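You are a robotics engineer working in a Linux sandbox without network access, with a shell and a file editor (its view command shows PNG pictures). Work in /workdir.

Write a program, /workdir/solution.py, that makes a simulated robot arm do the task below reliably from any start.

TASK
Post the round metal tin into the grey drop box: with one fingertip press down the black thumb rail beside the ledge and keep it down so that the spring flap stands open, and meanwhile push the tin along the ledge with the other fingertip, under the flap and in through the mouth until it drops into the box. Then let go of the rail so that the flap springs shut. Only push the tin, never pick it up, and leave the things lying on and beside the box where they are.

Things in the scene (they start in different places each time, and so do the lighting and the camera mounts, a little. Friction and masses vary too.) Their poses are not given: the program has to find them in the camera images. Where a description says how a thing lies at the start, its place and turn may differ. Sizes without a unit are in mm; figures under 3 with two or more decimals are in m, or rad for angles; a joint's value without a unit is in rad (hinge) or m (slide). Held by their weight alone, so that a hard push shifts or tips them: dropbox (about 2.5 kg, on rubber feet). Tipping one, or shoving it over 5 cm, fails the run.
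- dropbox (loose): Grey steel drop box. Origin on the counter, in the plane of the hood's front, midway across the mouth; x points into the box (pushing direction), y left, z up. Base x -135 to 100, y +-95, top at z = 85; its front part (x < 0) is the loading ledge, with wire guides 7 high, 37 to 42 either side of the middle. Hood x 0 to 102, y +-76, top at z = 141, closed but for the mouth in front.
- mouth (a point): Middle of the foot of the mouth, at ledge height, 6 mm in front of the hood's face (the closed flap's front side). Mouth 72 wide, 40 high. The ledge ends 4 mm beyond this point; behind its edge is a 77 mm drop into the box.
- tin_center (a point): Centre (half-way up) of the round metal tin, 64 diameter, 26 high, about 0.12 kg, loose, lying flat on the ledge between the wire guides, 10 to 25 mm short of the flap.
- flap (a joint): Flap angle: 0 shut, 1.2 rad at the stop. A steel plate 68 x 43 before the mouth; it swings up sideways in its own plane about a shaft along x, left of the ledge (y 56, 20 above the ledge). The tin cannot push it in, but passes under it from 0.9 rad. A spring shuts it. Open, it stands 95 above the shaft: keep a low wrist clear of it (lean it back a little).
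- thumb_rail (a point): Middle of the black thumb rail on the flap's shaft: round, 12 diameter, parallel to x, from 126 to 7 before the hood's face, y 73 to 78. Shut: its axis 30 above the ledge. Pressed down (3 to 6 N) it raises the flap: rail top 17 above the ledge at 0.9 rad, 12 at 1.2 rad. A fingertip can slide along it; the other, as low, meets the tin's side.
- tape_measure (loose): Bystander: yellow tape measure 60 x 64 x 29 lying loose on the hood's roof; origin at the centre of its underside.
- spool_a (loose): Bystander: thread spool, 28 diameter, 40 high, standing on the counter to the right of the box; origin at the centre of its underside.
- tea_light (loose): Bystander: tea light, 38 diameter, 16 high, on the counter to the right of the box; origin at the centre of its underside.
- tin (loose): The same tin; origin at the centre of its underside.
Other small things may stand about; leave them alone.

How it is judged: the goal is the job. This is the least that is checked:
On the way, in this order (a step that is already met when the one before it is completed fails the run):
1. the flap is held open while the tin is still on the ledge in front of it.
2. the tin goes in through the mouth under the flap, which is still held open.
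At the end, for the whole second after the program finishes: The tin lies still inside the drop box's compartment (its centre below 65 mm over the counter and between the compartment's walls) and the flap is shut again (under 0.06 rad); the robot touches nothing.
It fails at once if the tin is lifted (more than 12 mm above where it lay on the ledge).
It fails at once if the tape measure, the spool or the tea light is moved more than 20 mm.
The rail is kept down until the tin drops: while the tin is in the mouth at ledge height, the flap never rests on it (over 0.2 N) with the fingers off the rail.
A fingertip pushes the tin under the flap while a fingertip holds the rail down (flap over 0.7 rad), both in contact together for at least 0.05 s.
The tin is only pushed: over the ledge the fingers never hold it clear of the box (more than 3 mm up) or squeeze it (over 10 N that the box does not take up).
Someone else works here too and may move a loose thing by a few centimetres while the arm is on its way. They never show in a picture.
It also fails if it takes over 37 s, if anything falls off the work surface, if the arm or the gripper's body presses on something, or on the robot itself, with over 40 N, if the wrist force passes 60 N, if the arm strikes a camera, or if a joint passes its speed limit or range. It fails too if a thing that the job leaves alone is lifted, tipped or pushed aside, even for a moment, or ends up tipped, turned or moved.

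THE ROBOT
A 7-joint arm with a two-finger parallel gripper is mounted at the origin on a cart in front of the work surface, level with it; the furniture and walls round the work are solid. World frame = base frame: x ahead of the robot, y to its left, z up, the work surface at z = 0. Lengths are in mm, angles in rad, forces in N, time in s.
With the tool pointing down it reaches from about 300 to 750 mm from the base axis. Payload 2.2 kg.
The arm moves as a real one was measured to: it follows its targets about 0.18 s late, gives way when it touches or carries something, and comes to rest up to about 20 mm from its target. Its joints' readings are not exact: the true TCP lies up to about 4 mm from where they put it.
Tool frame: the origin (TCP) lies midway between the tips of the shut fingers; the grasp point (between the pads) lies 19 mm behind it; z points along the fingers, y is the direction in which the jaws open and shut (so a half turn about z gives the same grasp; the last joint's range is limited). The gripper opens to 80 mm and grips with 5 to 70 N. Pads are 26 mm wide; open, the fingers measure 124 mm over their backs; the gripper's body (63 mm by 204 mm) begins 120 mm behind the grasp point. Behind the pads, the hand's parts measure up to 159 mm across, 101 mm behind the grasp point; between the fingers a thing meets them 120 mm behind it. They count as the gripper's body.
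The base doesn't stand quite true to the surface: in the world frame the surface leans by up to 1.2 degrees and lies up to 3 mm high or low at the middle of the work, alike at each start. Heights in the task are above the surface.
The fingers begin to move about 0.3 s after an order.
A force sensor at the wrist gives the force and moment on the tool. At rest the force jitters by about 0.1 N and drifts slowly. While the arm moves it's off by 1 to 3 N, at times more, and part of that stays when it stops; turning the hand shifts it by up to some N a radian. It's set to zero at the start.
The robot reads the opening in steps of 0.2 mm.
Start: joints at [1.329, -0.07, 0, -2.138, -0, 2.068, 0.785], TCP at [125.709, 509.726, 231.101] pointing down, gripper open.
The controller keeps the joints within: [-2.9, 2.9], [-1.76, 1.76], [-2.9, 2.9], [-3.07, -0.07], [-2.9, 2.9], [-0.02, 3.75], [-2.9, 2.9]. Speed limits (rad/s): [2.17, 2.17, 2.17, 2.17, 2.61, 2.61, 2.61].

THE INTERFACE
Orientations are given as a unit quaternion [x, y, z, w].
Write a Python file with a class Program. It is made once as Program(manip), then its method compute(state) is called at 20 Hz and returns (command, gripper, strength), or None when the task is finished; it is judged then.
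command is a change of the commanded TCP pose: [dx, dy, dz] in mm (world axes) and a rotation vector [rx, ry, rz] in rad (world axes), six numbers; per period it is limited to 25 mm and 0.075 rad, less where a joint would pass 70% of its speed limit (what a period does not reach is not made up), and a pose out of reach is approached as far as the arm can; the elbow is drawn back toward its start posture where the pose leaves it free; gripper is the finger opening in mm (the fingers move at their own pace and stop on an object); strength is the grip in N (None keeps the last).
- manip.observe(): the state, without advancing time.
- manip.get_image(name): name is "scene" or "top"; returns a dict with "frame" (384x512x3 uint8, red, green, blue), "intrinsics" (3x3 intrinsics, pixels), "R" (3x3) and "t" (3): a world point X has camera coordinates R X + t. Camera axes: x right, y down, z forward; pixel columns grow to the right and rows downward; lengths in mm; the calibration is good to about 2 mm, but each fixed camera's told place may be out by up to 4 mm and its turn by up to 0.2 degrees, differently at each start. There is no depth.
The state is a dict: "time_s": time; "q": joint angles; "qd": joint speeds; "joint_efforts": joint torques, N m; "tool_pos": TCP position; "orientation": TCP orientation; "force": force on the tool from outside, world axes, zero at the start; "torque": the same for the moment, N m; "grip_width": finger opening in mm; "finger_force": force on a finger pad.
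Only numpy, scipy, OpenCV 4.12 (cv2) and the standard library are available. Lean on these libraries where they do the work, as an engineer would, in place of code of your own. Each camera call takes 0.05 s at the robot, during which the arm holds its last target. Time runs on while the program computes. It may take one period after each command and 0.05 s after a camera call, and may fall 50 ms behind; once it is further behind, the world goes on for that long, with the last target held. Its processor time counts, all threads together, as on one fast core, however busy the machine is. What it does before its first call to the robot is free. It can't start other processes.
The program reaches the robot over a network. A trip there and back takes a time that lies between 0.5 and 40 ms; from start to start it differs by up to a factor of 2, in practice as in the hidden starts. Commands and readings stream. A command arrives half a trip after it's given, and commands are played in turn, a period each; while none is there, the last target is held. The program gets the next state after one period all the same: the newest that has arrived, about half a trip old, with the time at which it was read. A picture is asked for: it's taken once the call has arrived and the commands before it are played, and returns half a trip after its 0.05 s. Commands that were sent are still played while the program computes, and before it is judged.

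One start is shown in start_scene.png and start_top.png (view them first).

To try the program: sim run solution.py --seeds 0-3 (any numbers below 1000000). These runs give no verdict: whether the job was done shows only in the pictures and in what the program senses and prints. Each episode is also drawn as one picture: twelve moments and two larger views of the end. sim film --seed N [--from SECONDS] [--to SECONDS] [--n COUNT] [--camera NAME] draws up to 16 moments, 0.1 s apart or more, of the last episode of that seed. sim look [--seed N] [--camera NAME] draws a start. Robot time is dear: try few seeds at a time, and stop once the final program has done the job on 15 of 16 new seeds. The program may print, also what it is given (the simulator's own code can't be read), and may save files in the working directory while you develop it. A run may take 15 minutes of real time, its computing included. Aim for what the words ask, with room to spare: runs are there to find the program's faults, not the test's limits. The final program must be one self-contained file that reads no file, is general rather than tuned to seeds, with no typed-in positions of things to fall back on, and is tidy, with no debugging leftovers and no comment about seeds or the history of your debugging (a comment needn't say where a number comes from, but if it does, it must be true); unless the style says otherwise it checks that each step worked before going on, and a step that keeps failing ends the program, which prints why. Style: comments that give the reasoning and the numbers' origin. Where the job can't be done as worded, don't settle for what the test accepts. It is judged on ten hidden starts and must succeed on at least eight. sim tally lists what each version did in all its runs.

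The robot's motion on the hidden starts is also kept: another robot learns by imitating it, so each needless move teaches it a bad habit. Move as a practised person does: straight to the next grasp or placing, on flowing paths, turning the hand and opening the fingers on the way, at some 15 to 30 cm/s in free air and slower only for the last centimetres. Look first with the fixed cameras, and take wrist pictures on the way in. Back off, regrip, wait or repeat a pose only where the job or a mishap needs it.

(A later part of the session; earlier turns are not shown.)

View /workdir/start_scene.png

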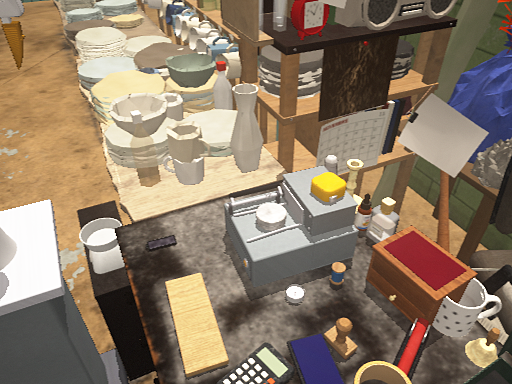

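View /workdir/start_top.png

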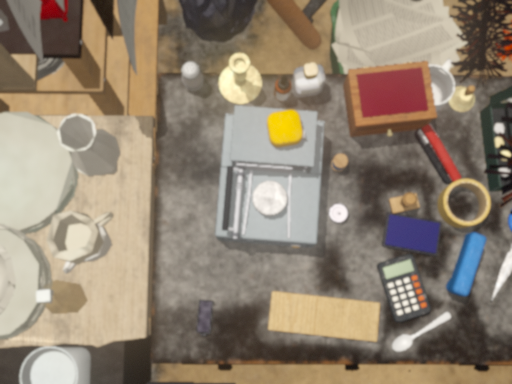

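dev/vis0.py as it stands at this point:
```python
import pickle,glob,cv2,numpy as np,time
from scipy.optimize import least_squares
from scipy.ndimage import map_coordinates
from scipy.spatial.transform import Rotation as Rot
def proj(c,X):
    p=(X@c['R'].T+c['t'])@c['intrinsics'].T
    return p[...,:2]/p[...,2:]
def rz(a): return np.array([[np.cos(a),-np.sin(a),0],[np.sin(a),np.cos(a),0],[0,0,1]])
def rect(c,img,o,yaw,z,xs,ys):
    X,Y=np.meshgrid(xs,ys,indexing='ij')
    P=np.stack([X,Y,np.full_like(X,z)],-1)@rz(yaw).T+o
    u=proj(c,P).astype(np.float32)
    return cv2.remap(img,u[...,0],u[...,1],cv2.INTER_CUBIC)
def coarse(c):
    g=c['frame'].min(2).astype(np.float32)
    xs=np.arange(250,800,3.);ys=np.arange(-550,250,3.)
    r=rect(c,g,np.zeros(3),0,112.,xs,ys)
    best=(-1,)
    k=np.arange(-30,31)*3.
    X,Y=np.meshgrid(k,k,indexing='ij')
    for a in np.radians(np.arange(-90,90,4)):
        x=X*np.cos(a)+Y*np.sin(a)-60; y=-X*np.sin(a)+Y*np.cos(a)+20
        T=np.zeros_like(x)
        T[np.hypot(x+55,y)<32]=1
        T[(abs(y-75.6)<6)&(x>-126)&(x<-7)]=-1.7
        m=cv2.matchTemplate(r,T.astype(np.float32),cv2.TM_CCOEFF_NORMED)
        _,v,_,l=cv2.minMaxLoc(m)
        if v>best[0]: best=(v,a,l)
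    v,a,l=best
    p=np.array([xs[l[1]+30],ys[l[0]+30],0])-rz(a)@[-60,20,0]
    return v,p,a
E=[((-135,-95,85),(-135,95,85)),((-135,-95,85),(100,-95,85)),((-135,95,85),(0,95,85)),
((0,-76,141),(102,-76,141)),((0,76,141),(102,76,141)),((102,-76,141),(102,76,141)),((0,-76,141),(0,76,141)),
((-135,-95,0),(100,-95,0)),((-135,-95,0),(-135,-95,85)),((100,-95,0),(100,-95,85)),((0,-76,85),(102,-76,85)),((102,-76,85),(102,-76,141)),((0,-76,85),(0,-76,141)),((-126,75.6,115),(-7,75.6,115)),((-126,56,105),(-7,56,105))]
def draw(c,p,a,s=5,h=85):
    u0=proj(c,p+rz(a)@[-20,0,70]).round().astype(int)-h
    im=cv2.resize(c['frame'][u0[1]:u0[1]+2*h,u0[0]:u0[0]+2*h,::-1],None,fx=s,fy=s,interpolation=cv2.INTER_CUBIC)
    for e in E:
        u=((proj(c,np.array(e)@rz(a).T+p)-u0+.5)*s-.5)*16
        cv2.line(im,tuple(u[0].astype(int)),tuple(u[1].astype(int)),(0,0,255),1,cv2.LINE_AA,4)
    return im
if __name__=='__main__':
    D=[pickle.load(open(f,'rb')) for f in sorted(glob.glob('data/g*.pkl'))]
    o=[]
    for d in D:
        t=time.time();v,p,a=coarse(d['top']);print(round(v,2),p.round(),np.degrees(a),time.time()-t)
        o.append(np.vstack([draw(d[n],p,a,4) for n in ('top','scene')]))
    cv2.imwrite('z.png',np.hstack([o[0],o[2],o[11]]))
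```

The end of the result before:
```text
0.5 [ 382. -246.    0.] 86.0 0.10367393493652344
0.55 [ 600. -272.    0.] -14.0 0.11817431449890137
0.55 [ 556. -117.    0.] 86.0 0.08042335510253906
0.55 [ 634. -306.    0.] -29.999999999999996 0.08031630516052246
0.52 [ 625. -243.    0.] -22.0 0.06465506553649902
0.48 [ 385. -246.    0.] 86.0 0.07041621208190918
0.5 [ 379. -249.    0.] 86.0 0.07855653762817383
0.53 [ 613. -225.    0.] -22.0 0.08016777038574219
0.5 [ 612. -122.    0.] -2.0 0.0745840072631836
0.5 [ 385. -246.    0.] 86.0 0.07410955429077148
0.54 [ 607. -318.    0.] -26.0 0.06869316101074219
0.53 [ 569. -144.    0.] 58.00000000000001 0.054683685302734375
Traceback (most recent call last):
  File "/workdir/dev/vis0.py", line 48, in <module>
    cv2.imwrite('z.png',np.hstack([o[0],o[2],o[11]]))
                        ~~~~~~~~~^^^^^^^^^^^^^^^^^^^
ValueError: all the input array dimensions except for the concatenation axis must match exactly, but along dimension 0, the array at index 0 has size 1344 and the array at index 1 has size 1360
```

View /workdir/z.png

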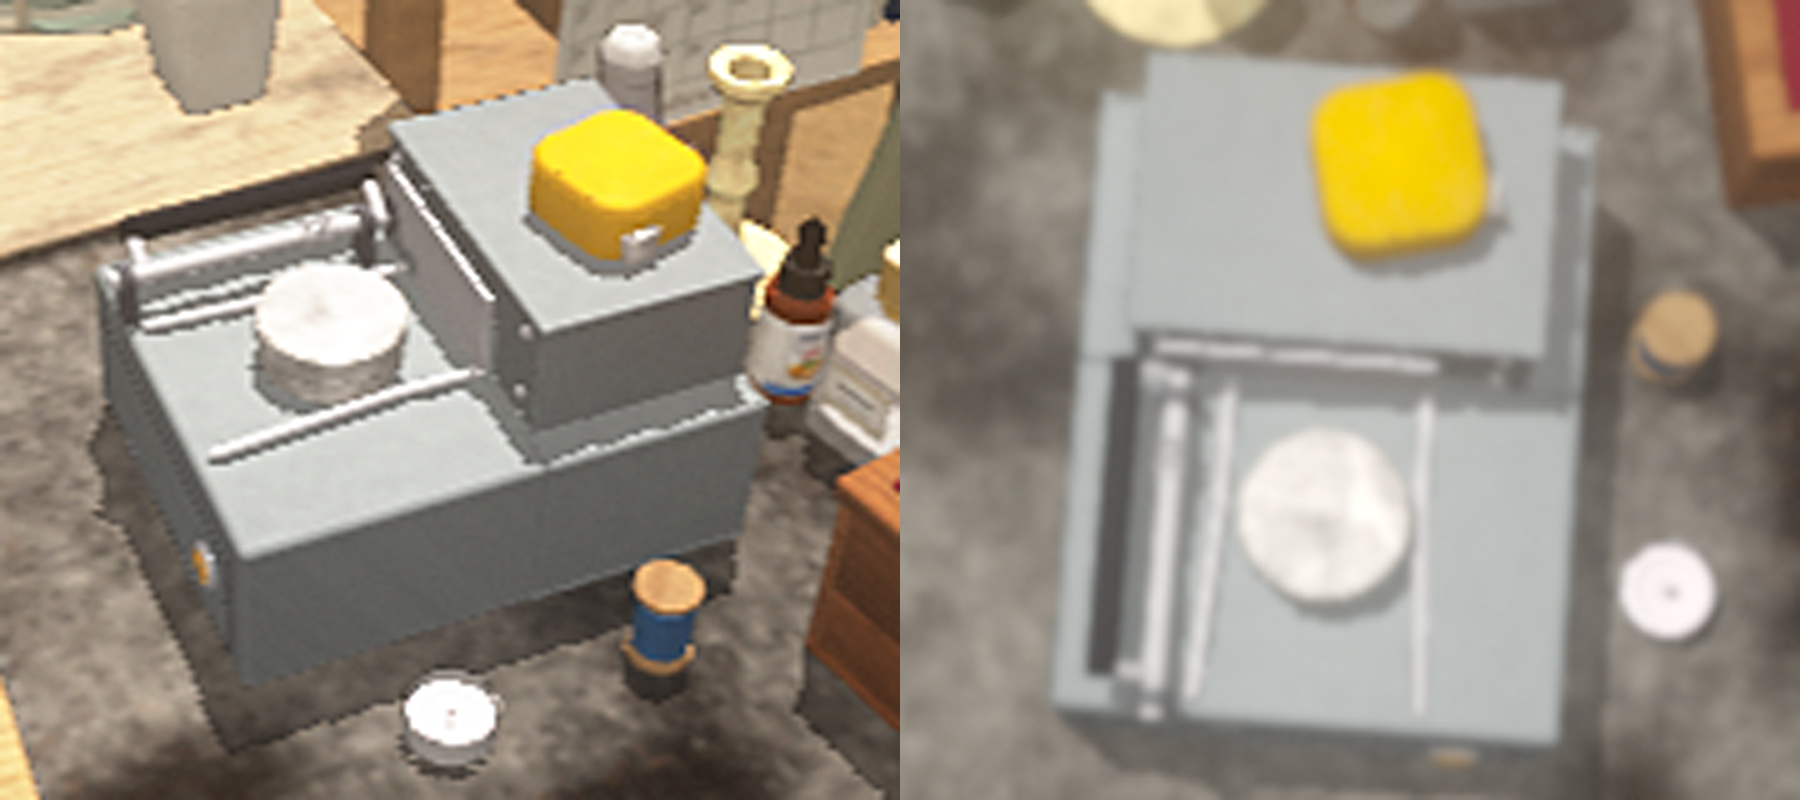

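```bash
cd /workdir; python3 - <<'E'
s=open('dev/vis0.py').read()
a=s.index('def coarse');b=s.index('E=[')
s=s[:a]+'''def bp(r):
    return np.tanh((cv2.GaussianBlur(r,(0,0),.7)-cv2.GaussianBlur(r,(0,0),3))/12)
def coarse(c):
    g=c['frame'].max(2).astype(np.float32)
    xs=np.arange(200,900,4.);ys=np.arange(-600,250,4.)
    r=bp(rect(c,g,np.zeros(3),0,105.,xs,ys))
    res=[]
    k=np.arange(-40,41)*4.
    X,Y=np.meshgrid(k,k,indexing='ij')
    for a in np.radians(np.arange(-90,90,4)):
        x=X*np.cos(a)+Y*np.sin(a)-20; y=-X*np.sin(a)+Y*np.cos(a)
        T=np.full_like(x,120)
        T[(x>-133)&(x<100)&(abs(y)<93)]=175
        T[(x>-7)&(x<1)&(abs(y)<70)]=130
        T[np.hypot(x+55,y)<32]=235
        T[(abs(y-76)<6)&(x>-126)&(x<-7)]=60
        m=cv2.matchTemplate(r,bp(T.astype(np.float32)),cv2.TM_CCORR_NORMED)
        _,v,_,l=cv2.minMaxLoc(m)
        res.append((v,a,l))
    v,a,l=max(res)
    print('second',max(r for r in res if abs(r[1]-a)>.3)[0])
    p=np.array([xs[l[1]+40],ys[l[0]+40],0])-rz(a)@[-20,0,0]
    return v,p,a
'''+s[b:]
open('dev/vis0.py','w').write(s)
E
python3 dev/vis0.py
```

View /workdir/z.png

```text
second 0.22939370572566986
0.48 [ 642. -277.    0.] -26.0 0.055204153060913086
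second 0.2246636152267456
0.58 [ 607. -273.    0.] -14.0 0.03923606872558594
second 0.21282385289669037
0.52 [ 624. -162.    0.] -6.000000000000001 0.03288841247558594
second 0.2508663833141327
0.48 [ 637. -306.    0.] -29.999999999999996 0.04589080810546875
second 0.2490026205778122
0.5 [ 631. -243.    0.] -22.0 0.05455517768859863
second 0.24191789329051971
0.51 [ 646. -221.    0.] -26.0 0.06315946578979492
second 0.23306381702423096
0.53 [ 611. -238.    0.] -18.0 0.06206846237182617
second 0.3171640634536743
0.56 [ 615. -227.    0.] -22.0 0.0625910758972168
second 0.22520917654037476
0.48 [ 636. -163.    0.] -10.0 0.06320047378540039
second 0.24496757984161377
0.49 [ 624. -227.    0.] -10.0 0.06033158302307129
second 0.25090643763542175
0.51 [ 614. -321.    0.] -26.0 0.060857295989990234
second 0.23658986389636993
0.49 [ 597. -230.    0.] -29.999999999999996 0.06183481216430664
```

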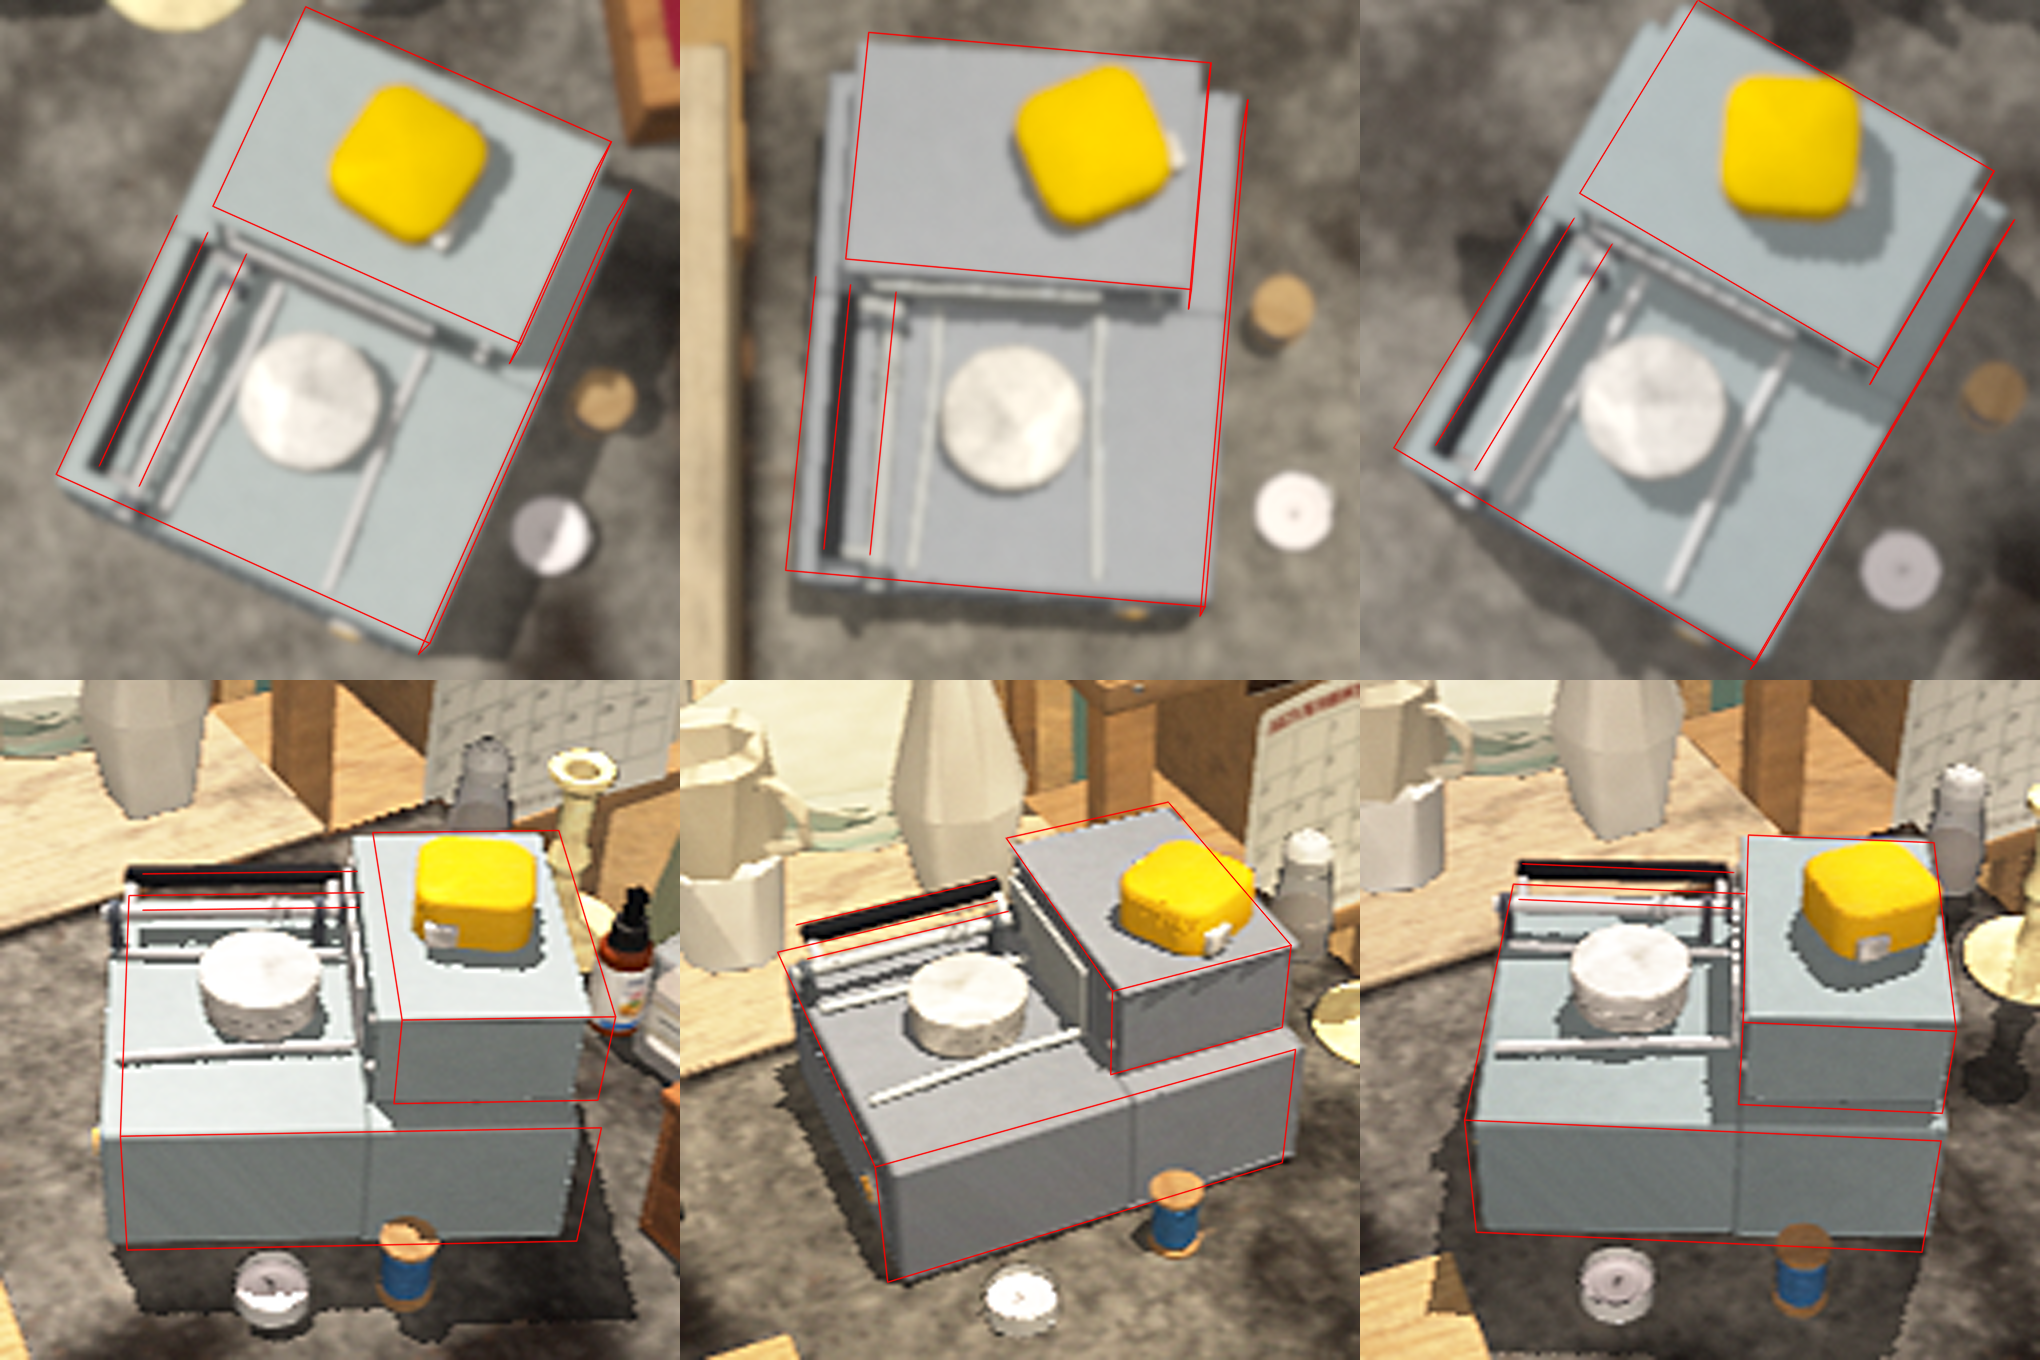

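```bash
cd /workdir; cat > dev/vis1.py <<'E'
import sys; sys.path.insert(0,'dev')
from vis0 import *
from scipy.ndimage import gaussian_filter1d
# name, a, b, inward point dir, kind
SEG={'top':[
('front',(-135,-90,85),(-135,40,85),(1,0,0),'step'),
('left',(-130,95,85),(95,95,85),(0,-1,0),'step'),
('right',(-130,-95,85),(-5,-95,85),(0,1,0),'step'),
('hback',(102,-70,141),(102,70,141),(-1,0,0),'step'),
('hfront',(0,-70,141),(0,70,141),(1,0,0),'step'),
('rail',(-120,75.6,115),(-15,75.6,115),(0,1,0),'dark'),
('guide',(-120,-44,89),(-15,-39,89),(0,1,0),'bright')],
'scene':[
('front',(-135,-90,85),(-135,35,85),(1,0,0),'step'),
('right',(-130,-95,85),(-5,-95,85),(0,1,0),'step'),
('hright',(5,-76,141),(97,-76,141),(0,1,0),'step'),
('hback',(102,-70,141),(102,0,141),(-1,0,0),'any'),
('hleft',(3,76,141),(40,76,141),(0,-1,0),'any'),
('hfront',(0,-70,141),(0,70,141),(1,0,0),'step'),
('bottom',(-130,-95,3),(95,-95,3),(0,0,1),'any'),
('vback',(100,-95,8),(100,-95,80),(-1,0,0),'any'),
('rail',(-120,75.6,115),(-15,75.6,115),(0,1,0),'dark'),
('guide',(-120,-44,89),(-15,-39,89),(0,1,0),'bright')]}
def pose_pts(p,X):
    return X@Rot.from_euler('xyz',[p[4],p[5],p[3]]).as_matrix().T+p[:3] if False else X@(Rot.from_rotvec([p[4],p[5],0]).as_matrix()@rz(p[3])).T+p[:3]
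def measure(c,name,p,rng):
    g=c['frame'].astype(np.float32).mean(2)
    out=[]
    for nm,a,b,inw,kind in SEG[name]:
        a=np.array(a,float);b=np.array(b,float);n=max(2,int(np.linalg.norm(b-a)/16))
        s=(np.arange(n*5)+.5)/(n*5)
        X=a+s[:,None]*(b-a)
        u=proj(c,pose_pts(p,X));d=u[-1]-u[0];d/=np.linalg.norm(d);nr=np.array([-d[1],d[0]])
        if (proj(c,pose_pts(p,X[:1]+inw))[0]-u[0])@nr<0:nr=-nr
        k=np.arange(-rng-6,rng+6.01,.25)
        uu=(u[:,None]+k[None,:,None]*nr).astype(np.float32)
        pr=cv2.remap(g,uu[...,0],uu[...,1],cv2.INTER_LINEAR).reshape(n,5,-1).mean(1)
        if kind in('step','any'):
            r=gaussian_filter1d(pr,3,axis=1,order=1)*4
            if kind=='any': r=abs(r)
        elif kind=='dark': r=gaussian_filter1d(pr,9,axis=1,order=2)*16*3
        else: r=-gaussian_filter1d(pr,5,axis=1,order=2)*16*2
        r=r[:,24:-24];kk=k[24:-24]
        i=r.argmax(1)
        for j in range(n):
            if 0<i[j]<len(kk)-1 and r[j,i[j]]>3:
                y0,y1,y2=r[j,i[j]-1:i[j]+2]
                off=kk[i[j]]+.125*(y0-y2)/(y0-2*y1+y2)
                out.append((nm,X[j*5+2],nr,u[j*5+2]@nr+off))
    return out
def fit(d,p0):
    p=np.r_[p0,0,0,0,0]
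    for rng in (8,4,2.5):
        M={n:measure(d[n],n,p[:6],rng) if True else 0 for n in SEG}
        A={n:[np.array([m[i] for m in M[n]]) for i in (1,2,3)] for n in M}
        def res(p):
            r=[]
            for i,n in enumerate(A):
                X,N,v=A[n]
                r.append(((proj(d[n],pose_pts(p,X))+p[6+2*i:8+2*i])*N).sum(1)-v)
            return np.r_[r[0],r[1],p[6:]*.2,p[2]*.1,p[4:6]*10]
        p=least_squares(res,p,loss='soft_l1',f_scale=.4,x_scale='jac').x
        d={n:dict(d[n]) for n in SEG}
        if rng==8 or rng==4: pass
    r=res(p);names=[(n,m[0]) for n in M for m in M[n]]
    return p,{k:(np.median([x for x,q in zip(r,names) if q==k]),np.std([x for x,q in zip(r,names) if q==k]),sum(q==k for q in names)) for k in set(names)}
if __name__=='__main__':
    D=[pickle.load(open(f,'rb')) for f in sorted(glob.glob('data/g*.pkl'))]
    np.set_printoptions(precision=2,suppress=True,linewidth=200)
    RR=[];PP=[]
    for d in D:
        v,p,a=coarse(d['top'])
        p,r=fit(d,np.r_[p,a,0,0]);print(p[:3],np.degrees(p[3:6]),p[6:]);RR.append(r);PP.append(p)
    for n in SEG:
        for s in SEG[n]:
            print(n,s[0],np.array([r.get((n,s[0]),[np.nan]*3) for r in RR]).T[0],np.nanmean([r.get((n,s[0]),[np.nan]*3) for r in RR],0))
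    for n,z in (('top',90.),('top',112.)):
        ims=[]
        for d,p in zip(D,PP):
            c=dict(d[n]);K=c['intrinsics'].copy();K[:2,2]+=p[6:8];c['intrinsics']=K
            ims.append(rect(c,c['frame'],p[:3]*[1,1,1],p[3],z,np.arange(20,-150,-.25),np.arange(110,-110,-.25)).astype(float))
        cv2.imwrite('avg%d.png'%z,np.mean(ims,0)[...,::-1])
    cv2.imwrite('z.png',np.hstack([cv2.imread('avg90.png'),cv2.imread('avg112.png')]))
    d=D[2];cv2.imwrite('z2.png',cv2.resize(np.hstack([d['top']['frame'],d['scene']['frame']])[...,::-1],None,fx=2,fy=2))
E
python3 dev/vis1.py | grep -v second
```

View /workdir/z.png

View /workdir/z2.png

```text
[ 640.65 -268.04   -0.84] [-26.48  -0.32  -0.9 ] [ 2.5  -0.42 -1.39  2.1 ]
[ 610.02 -271.53   -8.11] [-13.7   -2.15  -0.25] [ 3.13  0.53 -0.59 -0.49]
[ 628.93 -168.76   -8.89] [-4.45 -0.57 -0.67] [-3.79  2.1  -0.78 -2.89]
[ 639.21 -302.55   -1.45] [-28.41  -0.51  -0.84] [ 1.26  0.4  -1.24 -0.38]
[ 637.11 -245.61   -9.8 ] [-21.66  -2.93   0.07] [ 1.68  2.38 -0.6  -0.15]
[ 642.88 -237.14   -0.71] [-27.12  -4.16   0.1 ] [-0.31  1.17 -0.23 -0.67]
[ 612.71 -241.44   -8.  ] [-19.13  -1.23  -0.12] [-0.2   0.35 -0.9  -1.12]
[ 614.52 -227.81   -6.5 ] [-23.04  -0.92  -0.82] [ 0.2  -1.1  -0.55 -1.27]
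[ 634.6  -169.6    -5.07] [-8.51 -1.83 -0.16] [-2.01  1.04  0.67  0.27]
[ 615.09 -235.72    0.45] [-9.32 -3.71 -1.49] [-0.03  0.17  0.61 -0.21]
[ 614.77 -315.38   -2.14] [-24.73  -0.71  -0.83] [ 1.45  1.41 -0.37 -0.3 ]
[ 602.23 -224.09   -4.41] [-28.39  -0.91  -0.45] [2.27 1.45 0.46 0.46]
top front [0.06 0.29 0.32 0.08 0.27 0.04 0.26 0.21 0.15  nan 0.02 0.06] [0.16 0.25 8.  ]
top left [  nan -0.28 -0.54 -0.12 -0.17   nan -0.29 -0.2  -0.03   nan   nan -1.  ] [-0.33  0.21 12.5 ]
top right [  nan -0.57 -0.1   0.13 -0.15   nan -0.24 -0.46 -0.27   nan  0.46  0.75] [-0.05  0.11  5.78]
top hback [ 0.22  0.49  0.26  0.21  0.3  -0.08  0.55  0.47  0.13   nan -0.04  0.24] [0.25 0.18 7.91]
top hfront [ 0.11  0.05 -0.04  0.15 -0.08 -0.09  0.16  0.16  0.03  0.13 -0.11  0.16] [0.05 0.37 7.42]
top rail [  nan  0.46 -0.3   0.08  0.27   nan  0.28  0.08  0.16   nan  0.12   nan] [0.14 0.11 6.  ]
top guide [ 0.03 -1.34 -0.88 -1.99 -0.89   nan -1.43   nan   nan   nan -0.24 -0.35] [-0.88  0.2   5.62]
scene front [ 0.02  0.05 -0.18  0.28  0.12  0.07  0.11 -0.06 -0.1  -0.07  0.19 -0.09] [0.03 0.19 7.  ]
scene right [ 0.3  -0.17  0.27  0.23 -0.13   nan   nan -0.24   nan -1.21  0.04  0.03] [-0.1   0.13  6.56]
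scene hright [ 0.1  -0.11  0.18  0.01 -0.11 -0.05   nan -0.09   nan  0.06  0.1   0.08] [0.02 0.15 5.  ]
scene hback [ 0.09  0.28  0.07  0.44  0.46  0.56  0.53 -0.02  0.38 -0.66  1.46 -0.  ] [0.3  0.59 3.5 ]
scene hleft [-0.38   nan  1.35 -0.29   nan   nan   nan -0.06   nan  2.6   0.32 -0.14] [0.48 0.19 2.  ]
scene hfront [ 0.16 -0.07  0.18  0.02 -0.05  0.14 -0.04  0.09  0.13  0.09 -0.05  0.09] [0.06 0.14 8.  ]
scene bottom [-0.45 -0.06  0.29 -0.78 -0.36 -0.23  0.02  0.11  0.3   0.19 -0.22 -0.16] [-0.11  0.81 11.42]
scene vback [ 0.42 -0.36 -0.03  0.1  -0.44  2.47 -0.53 -0.16 -2.29  0.59 -0.31  0.05] [-0.04  0.38  3.25]
scene rail [ 0.42 -0.08 -0.03  2.38 -1.68   nan -0.4  -0.4    nan   nan  1.94  0.06] [0.25 0.39 4.22]
scene guide [-1.55  1.72 -1.75   nan  1.29  0.23  0.06  2.03 -0.21  0.13   nan -0.64] [0.13 0.17 5.6 ]
[ WARN:0@3.265] global loadsave.cpp:1063 imwrite_ Unsupported depth image for selected encoder is fallbacked to CV_8U.
```

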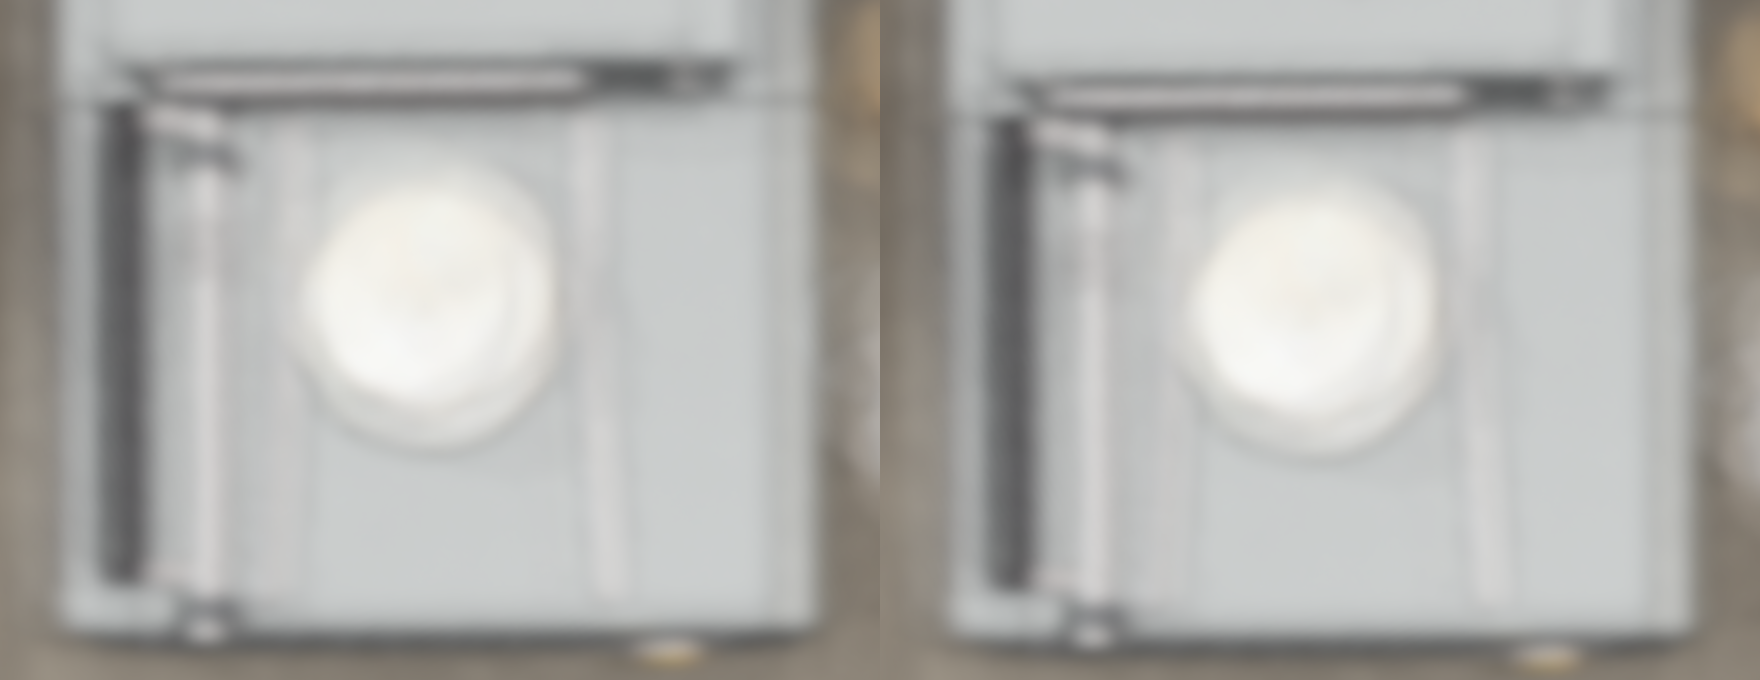

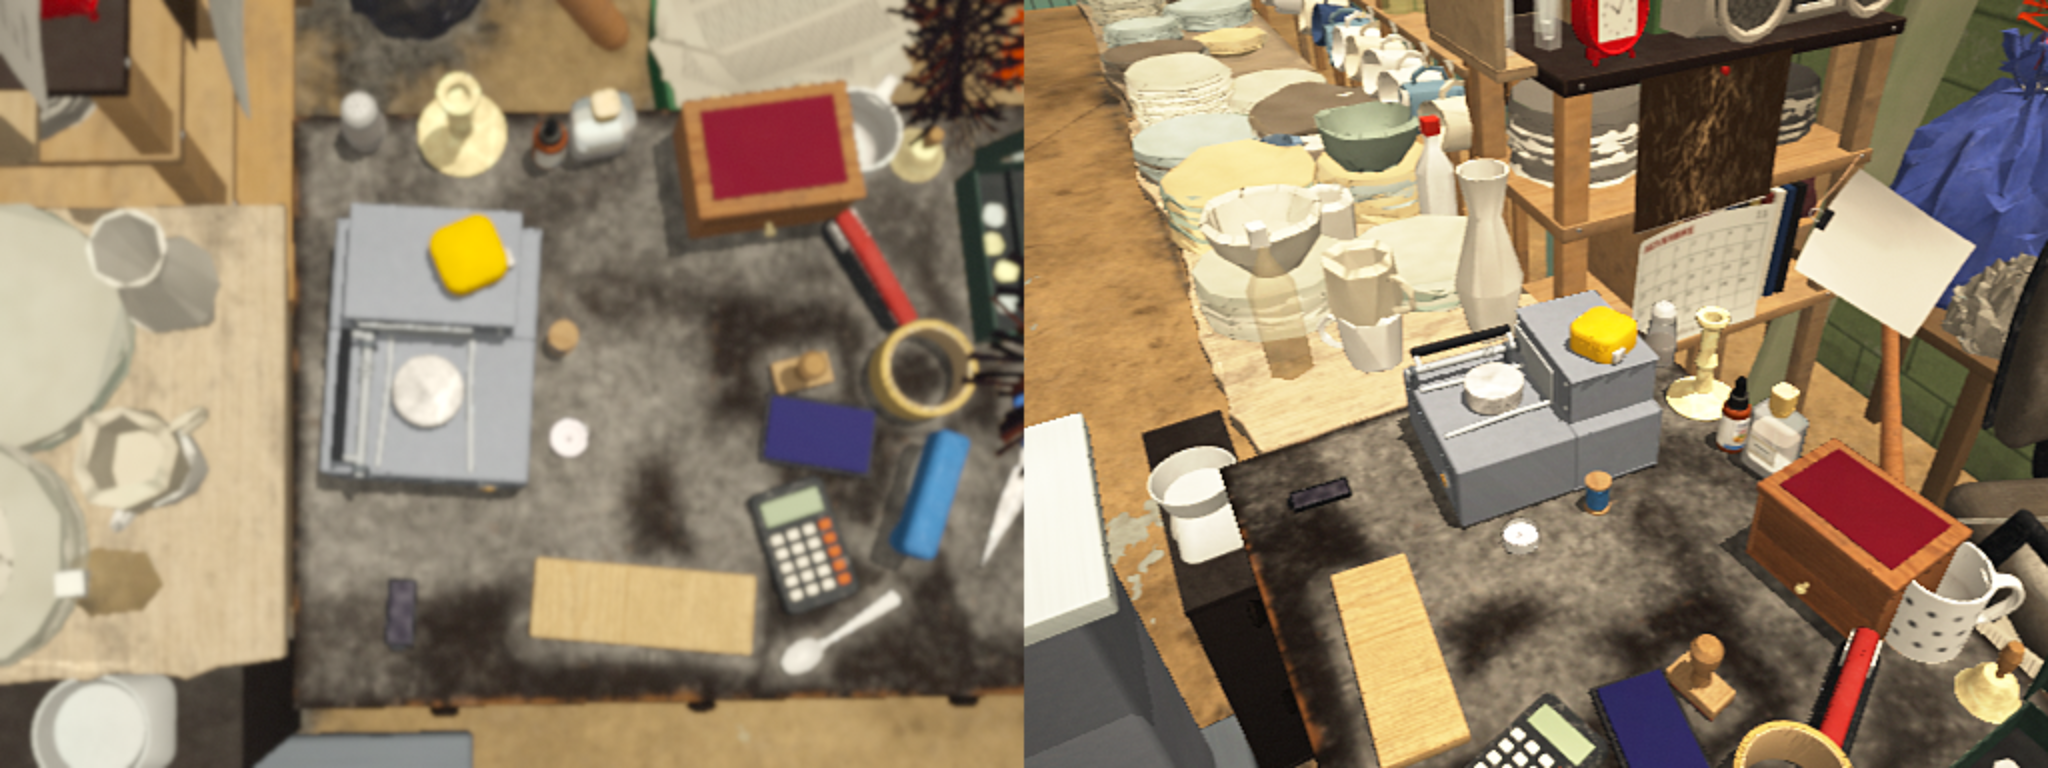

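```bash
cd /workdir; python3 - <<'E'
s=open('dev/vis1.py').read()
s=s.replace("def measure(c,name,p,rng):","def measure(c,name,p,rng,sh):").replace("u=proj(c,pose_pts(p,X));d=","u=proj(c,pose_pts(p,X))+sh;d=").replace("inw))[0]-u[0])","inw))[0]+sh-u[0])")
s=s.replace("M={n:measure(d[n],n,p[:6],rng) if True else 0 for n in SEG}","M={n:measure(d[n],n,p[:6],rng,p[6+2*i:8+2*i]) for i,n in enumerate(SEG)}").replace("(8,4,2.5)","(7,4,3,2)").replace("p[2]*.1,p[4:6]*10","p[2]*.1,p[4:6]*30")
s=s.replace("(-120,-44,89),(-15,-39,89)","(-120,-44.5,89),(-15,-39.5,89)")
open('dev/vis1.py','w').write(s)
E
python3 dev/vis1.py 2>&1| grep -v second
python3 - <<'E'
import pickle,glob,cv2,numpy as np
d=pickle.load(open(sorted(glob.glob('/workdir/data/g*.pkl'))[2],'rb'))
P=[d[n]['intrinsics']@np.c_[d[n]['R'],d[n]['t']] for n in('top','scene')]
for nm,a,b in (('bottle',(68,582),(1257,230)),('jug',(122,458),(1356,262)),('vase',(127,248),(1483,170)),('cup',(98,730),(1195,475)),('candle',(458,90),(1712,317))):
    X=cv2.triangulatePoints(P[0],P[1],np.array(a)/2.,(np.array(b)-[1024,0])/2.);print(nm,(X[:3]/X[3]).ravel().round())
E
```

```text
[ WARN:0@3.398] global loadsave.cpp:1063 imwrite_ Unsupported depth image for selected encoder is fallbacked to CV_8U.
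[ 640.24 -269.14   -2.17] [-26.43  -0.46  -0.92] [ 3.83  0.   -1.39  1.38]
[ 609.49 -273.98   -8.37] [-13.74  -1.79  -0.43] [ 1.51  0.05 -0.99 -2.12]
[ 629.02 -167.92   -9.05] [-4.47 -0.6  -0.65] [-3.35  2.18 -0.58 -2.57]
[ 636.49 -303.19   -0.91] [-28.39   0.09  -0.99] [ 0.48 -1.09 -0.43 -1.76]
[ 637.77 -245.95  -10.04] [-21.69  -1.26  -1.04] [ 0.22  1.75 -1.05 -2.94]
[ 648.23 -226.9    -5.76] [-26.9   -1.29  -1.07] [-1.51  0.59 -0.61 -2.91]
[ 611.94 -241.49   -6.17] [-19.19  -1.29  -0.52] [-0.03 -0.33 -0.67 -3.11]
[ 613.83 -227.72   -6.89] [-23.03  -0.88  -0.67] [ 0.19 -1.34 -0.37 -1.59]
[ 639.18 -157.56   -7.34] [-8.56 -0.46 -0.82] [ 3.34  2.5  -0.21 -0.79]
[ 622.68 -230.01   -6.53] [-8.95 -0.65 -0.98] [-2.06 -0.73 -4.41 -3.45]
[ 615.04 -315.23   -5.02] [-24.99  -0.39  -0.63] [ 1.96  1.8  -0.76 -1.87]
[ 601.12 -224.57   -8.54] [-28.06  -0.83  -0.1 ] [ 2.91  1.43  0.52 -1.31]
top front [0.18 0.33 0.25 0.01 0.34 0.24 0.26 0.18 0.3  0.24 0.07 0.25] [0.22 0.24 8.  ]
top left [-0.07 -0.34 -0.57 -0.1  -0.4  -0.13 -0.26 -0.21 -0.19 -0.47 -0.29 -0.2 ] [-0.27  0.23 14.  ]
top right [-0.14 -0.51 -0.07 -0.   -0.08 -0.46 -0.38 -0.45 -0.06 -0.61  0.16 -0.2 ] [-0.23  0.13  7.  ]
top hback [0.26 0.47 0.29 0.15 0.37 0.23 0.46 0.49 0.24 0.46 0.1  0.4 ] [0.33 0.19 7.92]
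top hfront [ 0.06  0.07  0.01  0.21 -0.04 -0.02  0.12  0.17  0.    0.03  0.06  0.18] [0.07 0.23 8.  ]
top rail [-0.06  0.36 -0.26 -0.17 -0.15  0.06  0.23  0.05  0.01  0.17 -0.54  0.33] [0.   0.12 6.  ]
top guide [  nan -1.47 -1.07   nan -1.22   nan -1.61   nan -1.72 -1.63 -0.94 -1.8 ] [-1.43  0.16  5.  ]
scene front [ 0.   -0.11 -0.14 -0.06 -0.02  0.06 -0.15 -0.1   0.07  0.01  0.13 -0.08] [-0.03  0.14  7.  ]
scene right [ 0.15 -0.07  0.21  0.4   0.11 -0.03  0.03 -0.05  0.43  0.01  0.68  0.15] [0.17 0.13 7.  ]
scene hright [ 0.08 -0.06  0.04 -0.05  0.03  0.11 -0.13 -0.03  0.09  0.01  0.03  0.09] [0.02 0.13 5.  ]
scene hback [ 0.09 -0.2   0.16  0.15  0.04  0.03  0.12  0.    0.4   0.23  0.61  0.13] [0.15 0.28 3.58]
scene hleft [-0.32  0.54  0.14 -1.21 -0.31 -0.7  -0.09 -0.15 -0.52 -0.19 -0.14 -0.58] [-0.3   0.18  1.92]
scene hfront [0.12 0.08 0.15 0.16 0.11 0.14 0.13 0.16 0.18 0.07 0.04 0.24] [0.13 0.16 8.  ]
scene bottom [-0.7   0.19  0.24 -0.33  0.05 -0.37  2.13  0.18 -0.78  0.02 -0.68 -0.11] [-0.01  0.62 11.33]
scene vback [ 0.29 -0.27 -0.07  0.22 -0.05  0.43 -0.23 -0.11  0.45 -0.14  0.25  0.23] [0.08 0.33 3.67]
scene rail [ 0.22 -0.19 -0.19 -0.69 -0.42 -0.15 -0.59 -0.2   0.15 -0.03  1.12  0.22] [-0.06  0.28  5.17]
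scene guide [-1.67   nan -1.85 -1.77   nan   nan   nan   nan -1.66 -1.86 -1.64 -0.87] [-1.62  0.08  3.43]
bottle [402. 137. 187.]
jug [507. 108. 130.]
vase [673.  82. 226.]
cup [ 240.  214. -213.]
candle [ 838. -189.  118.]
```

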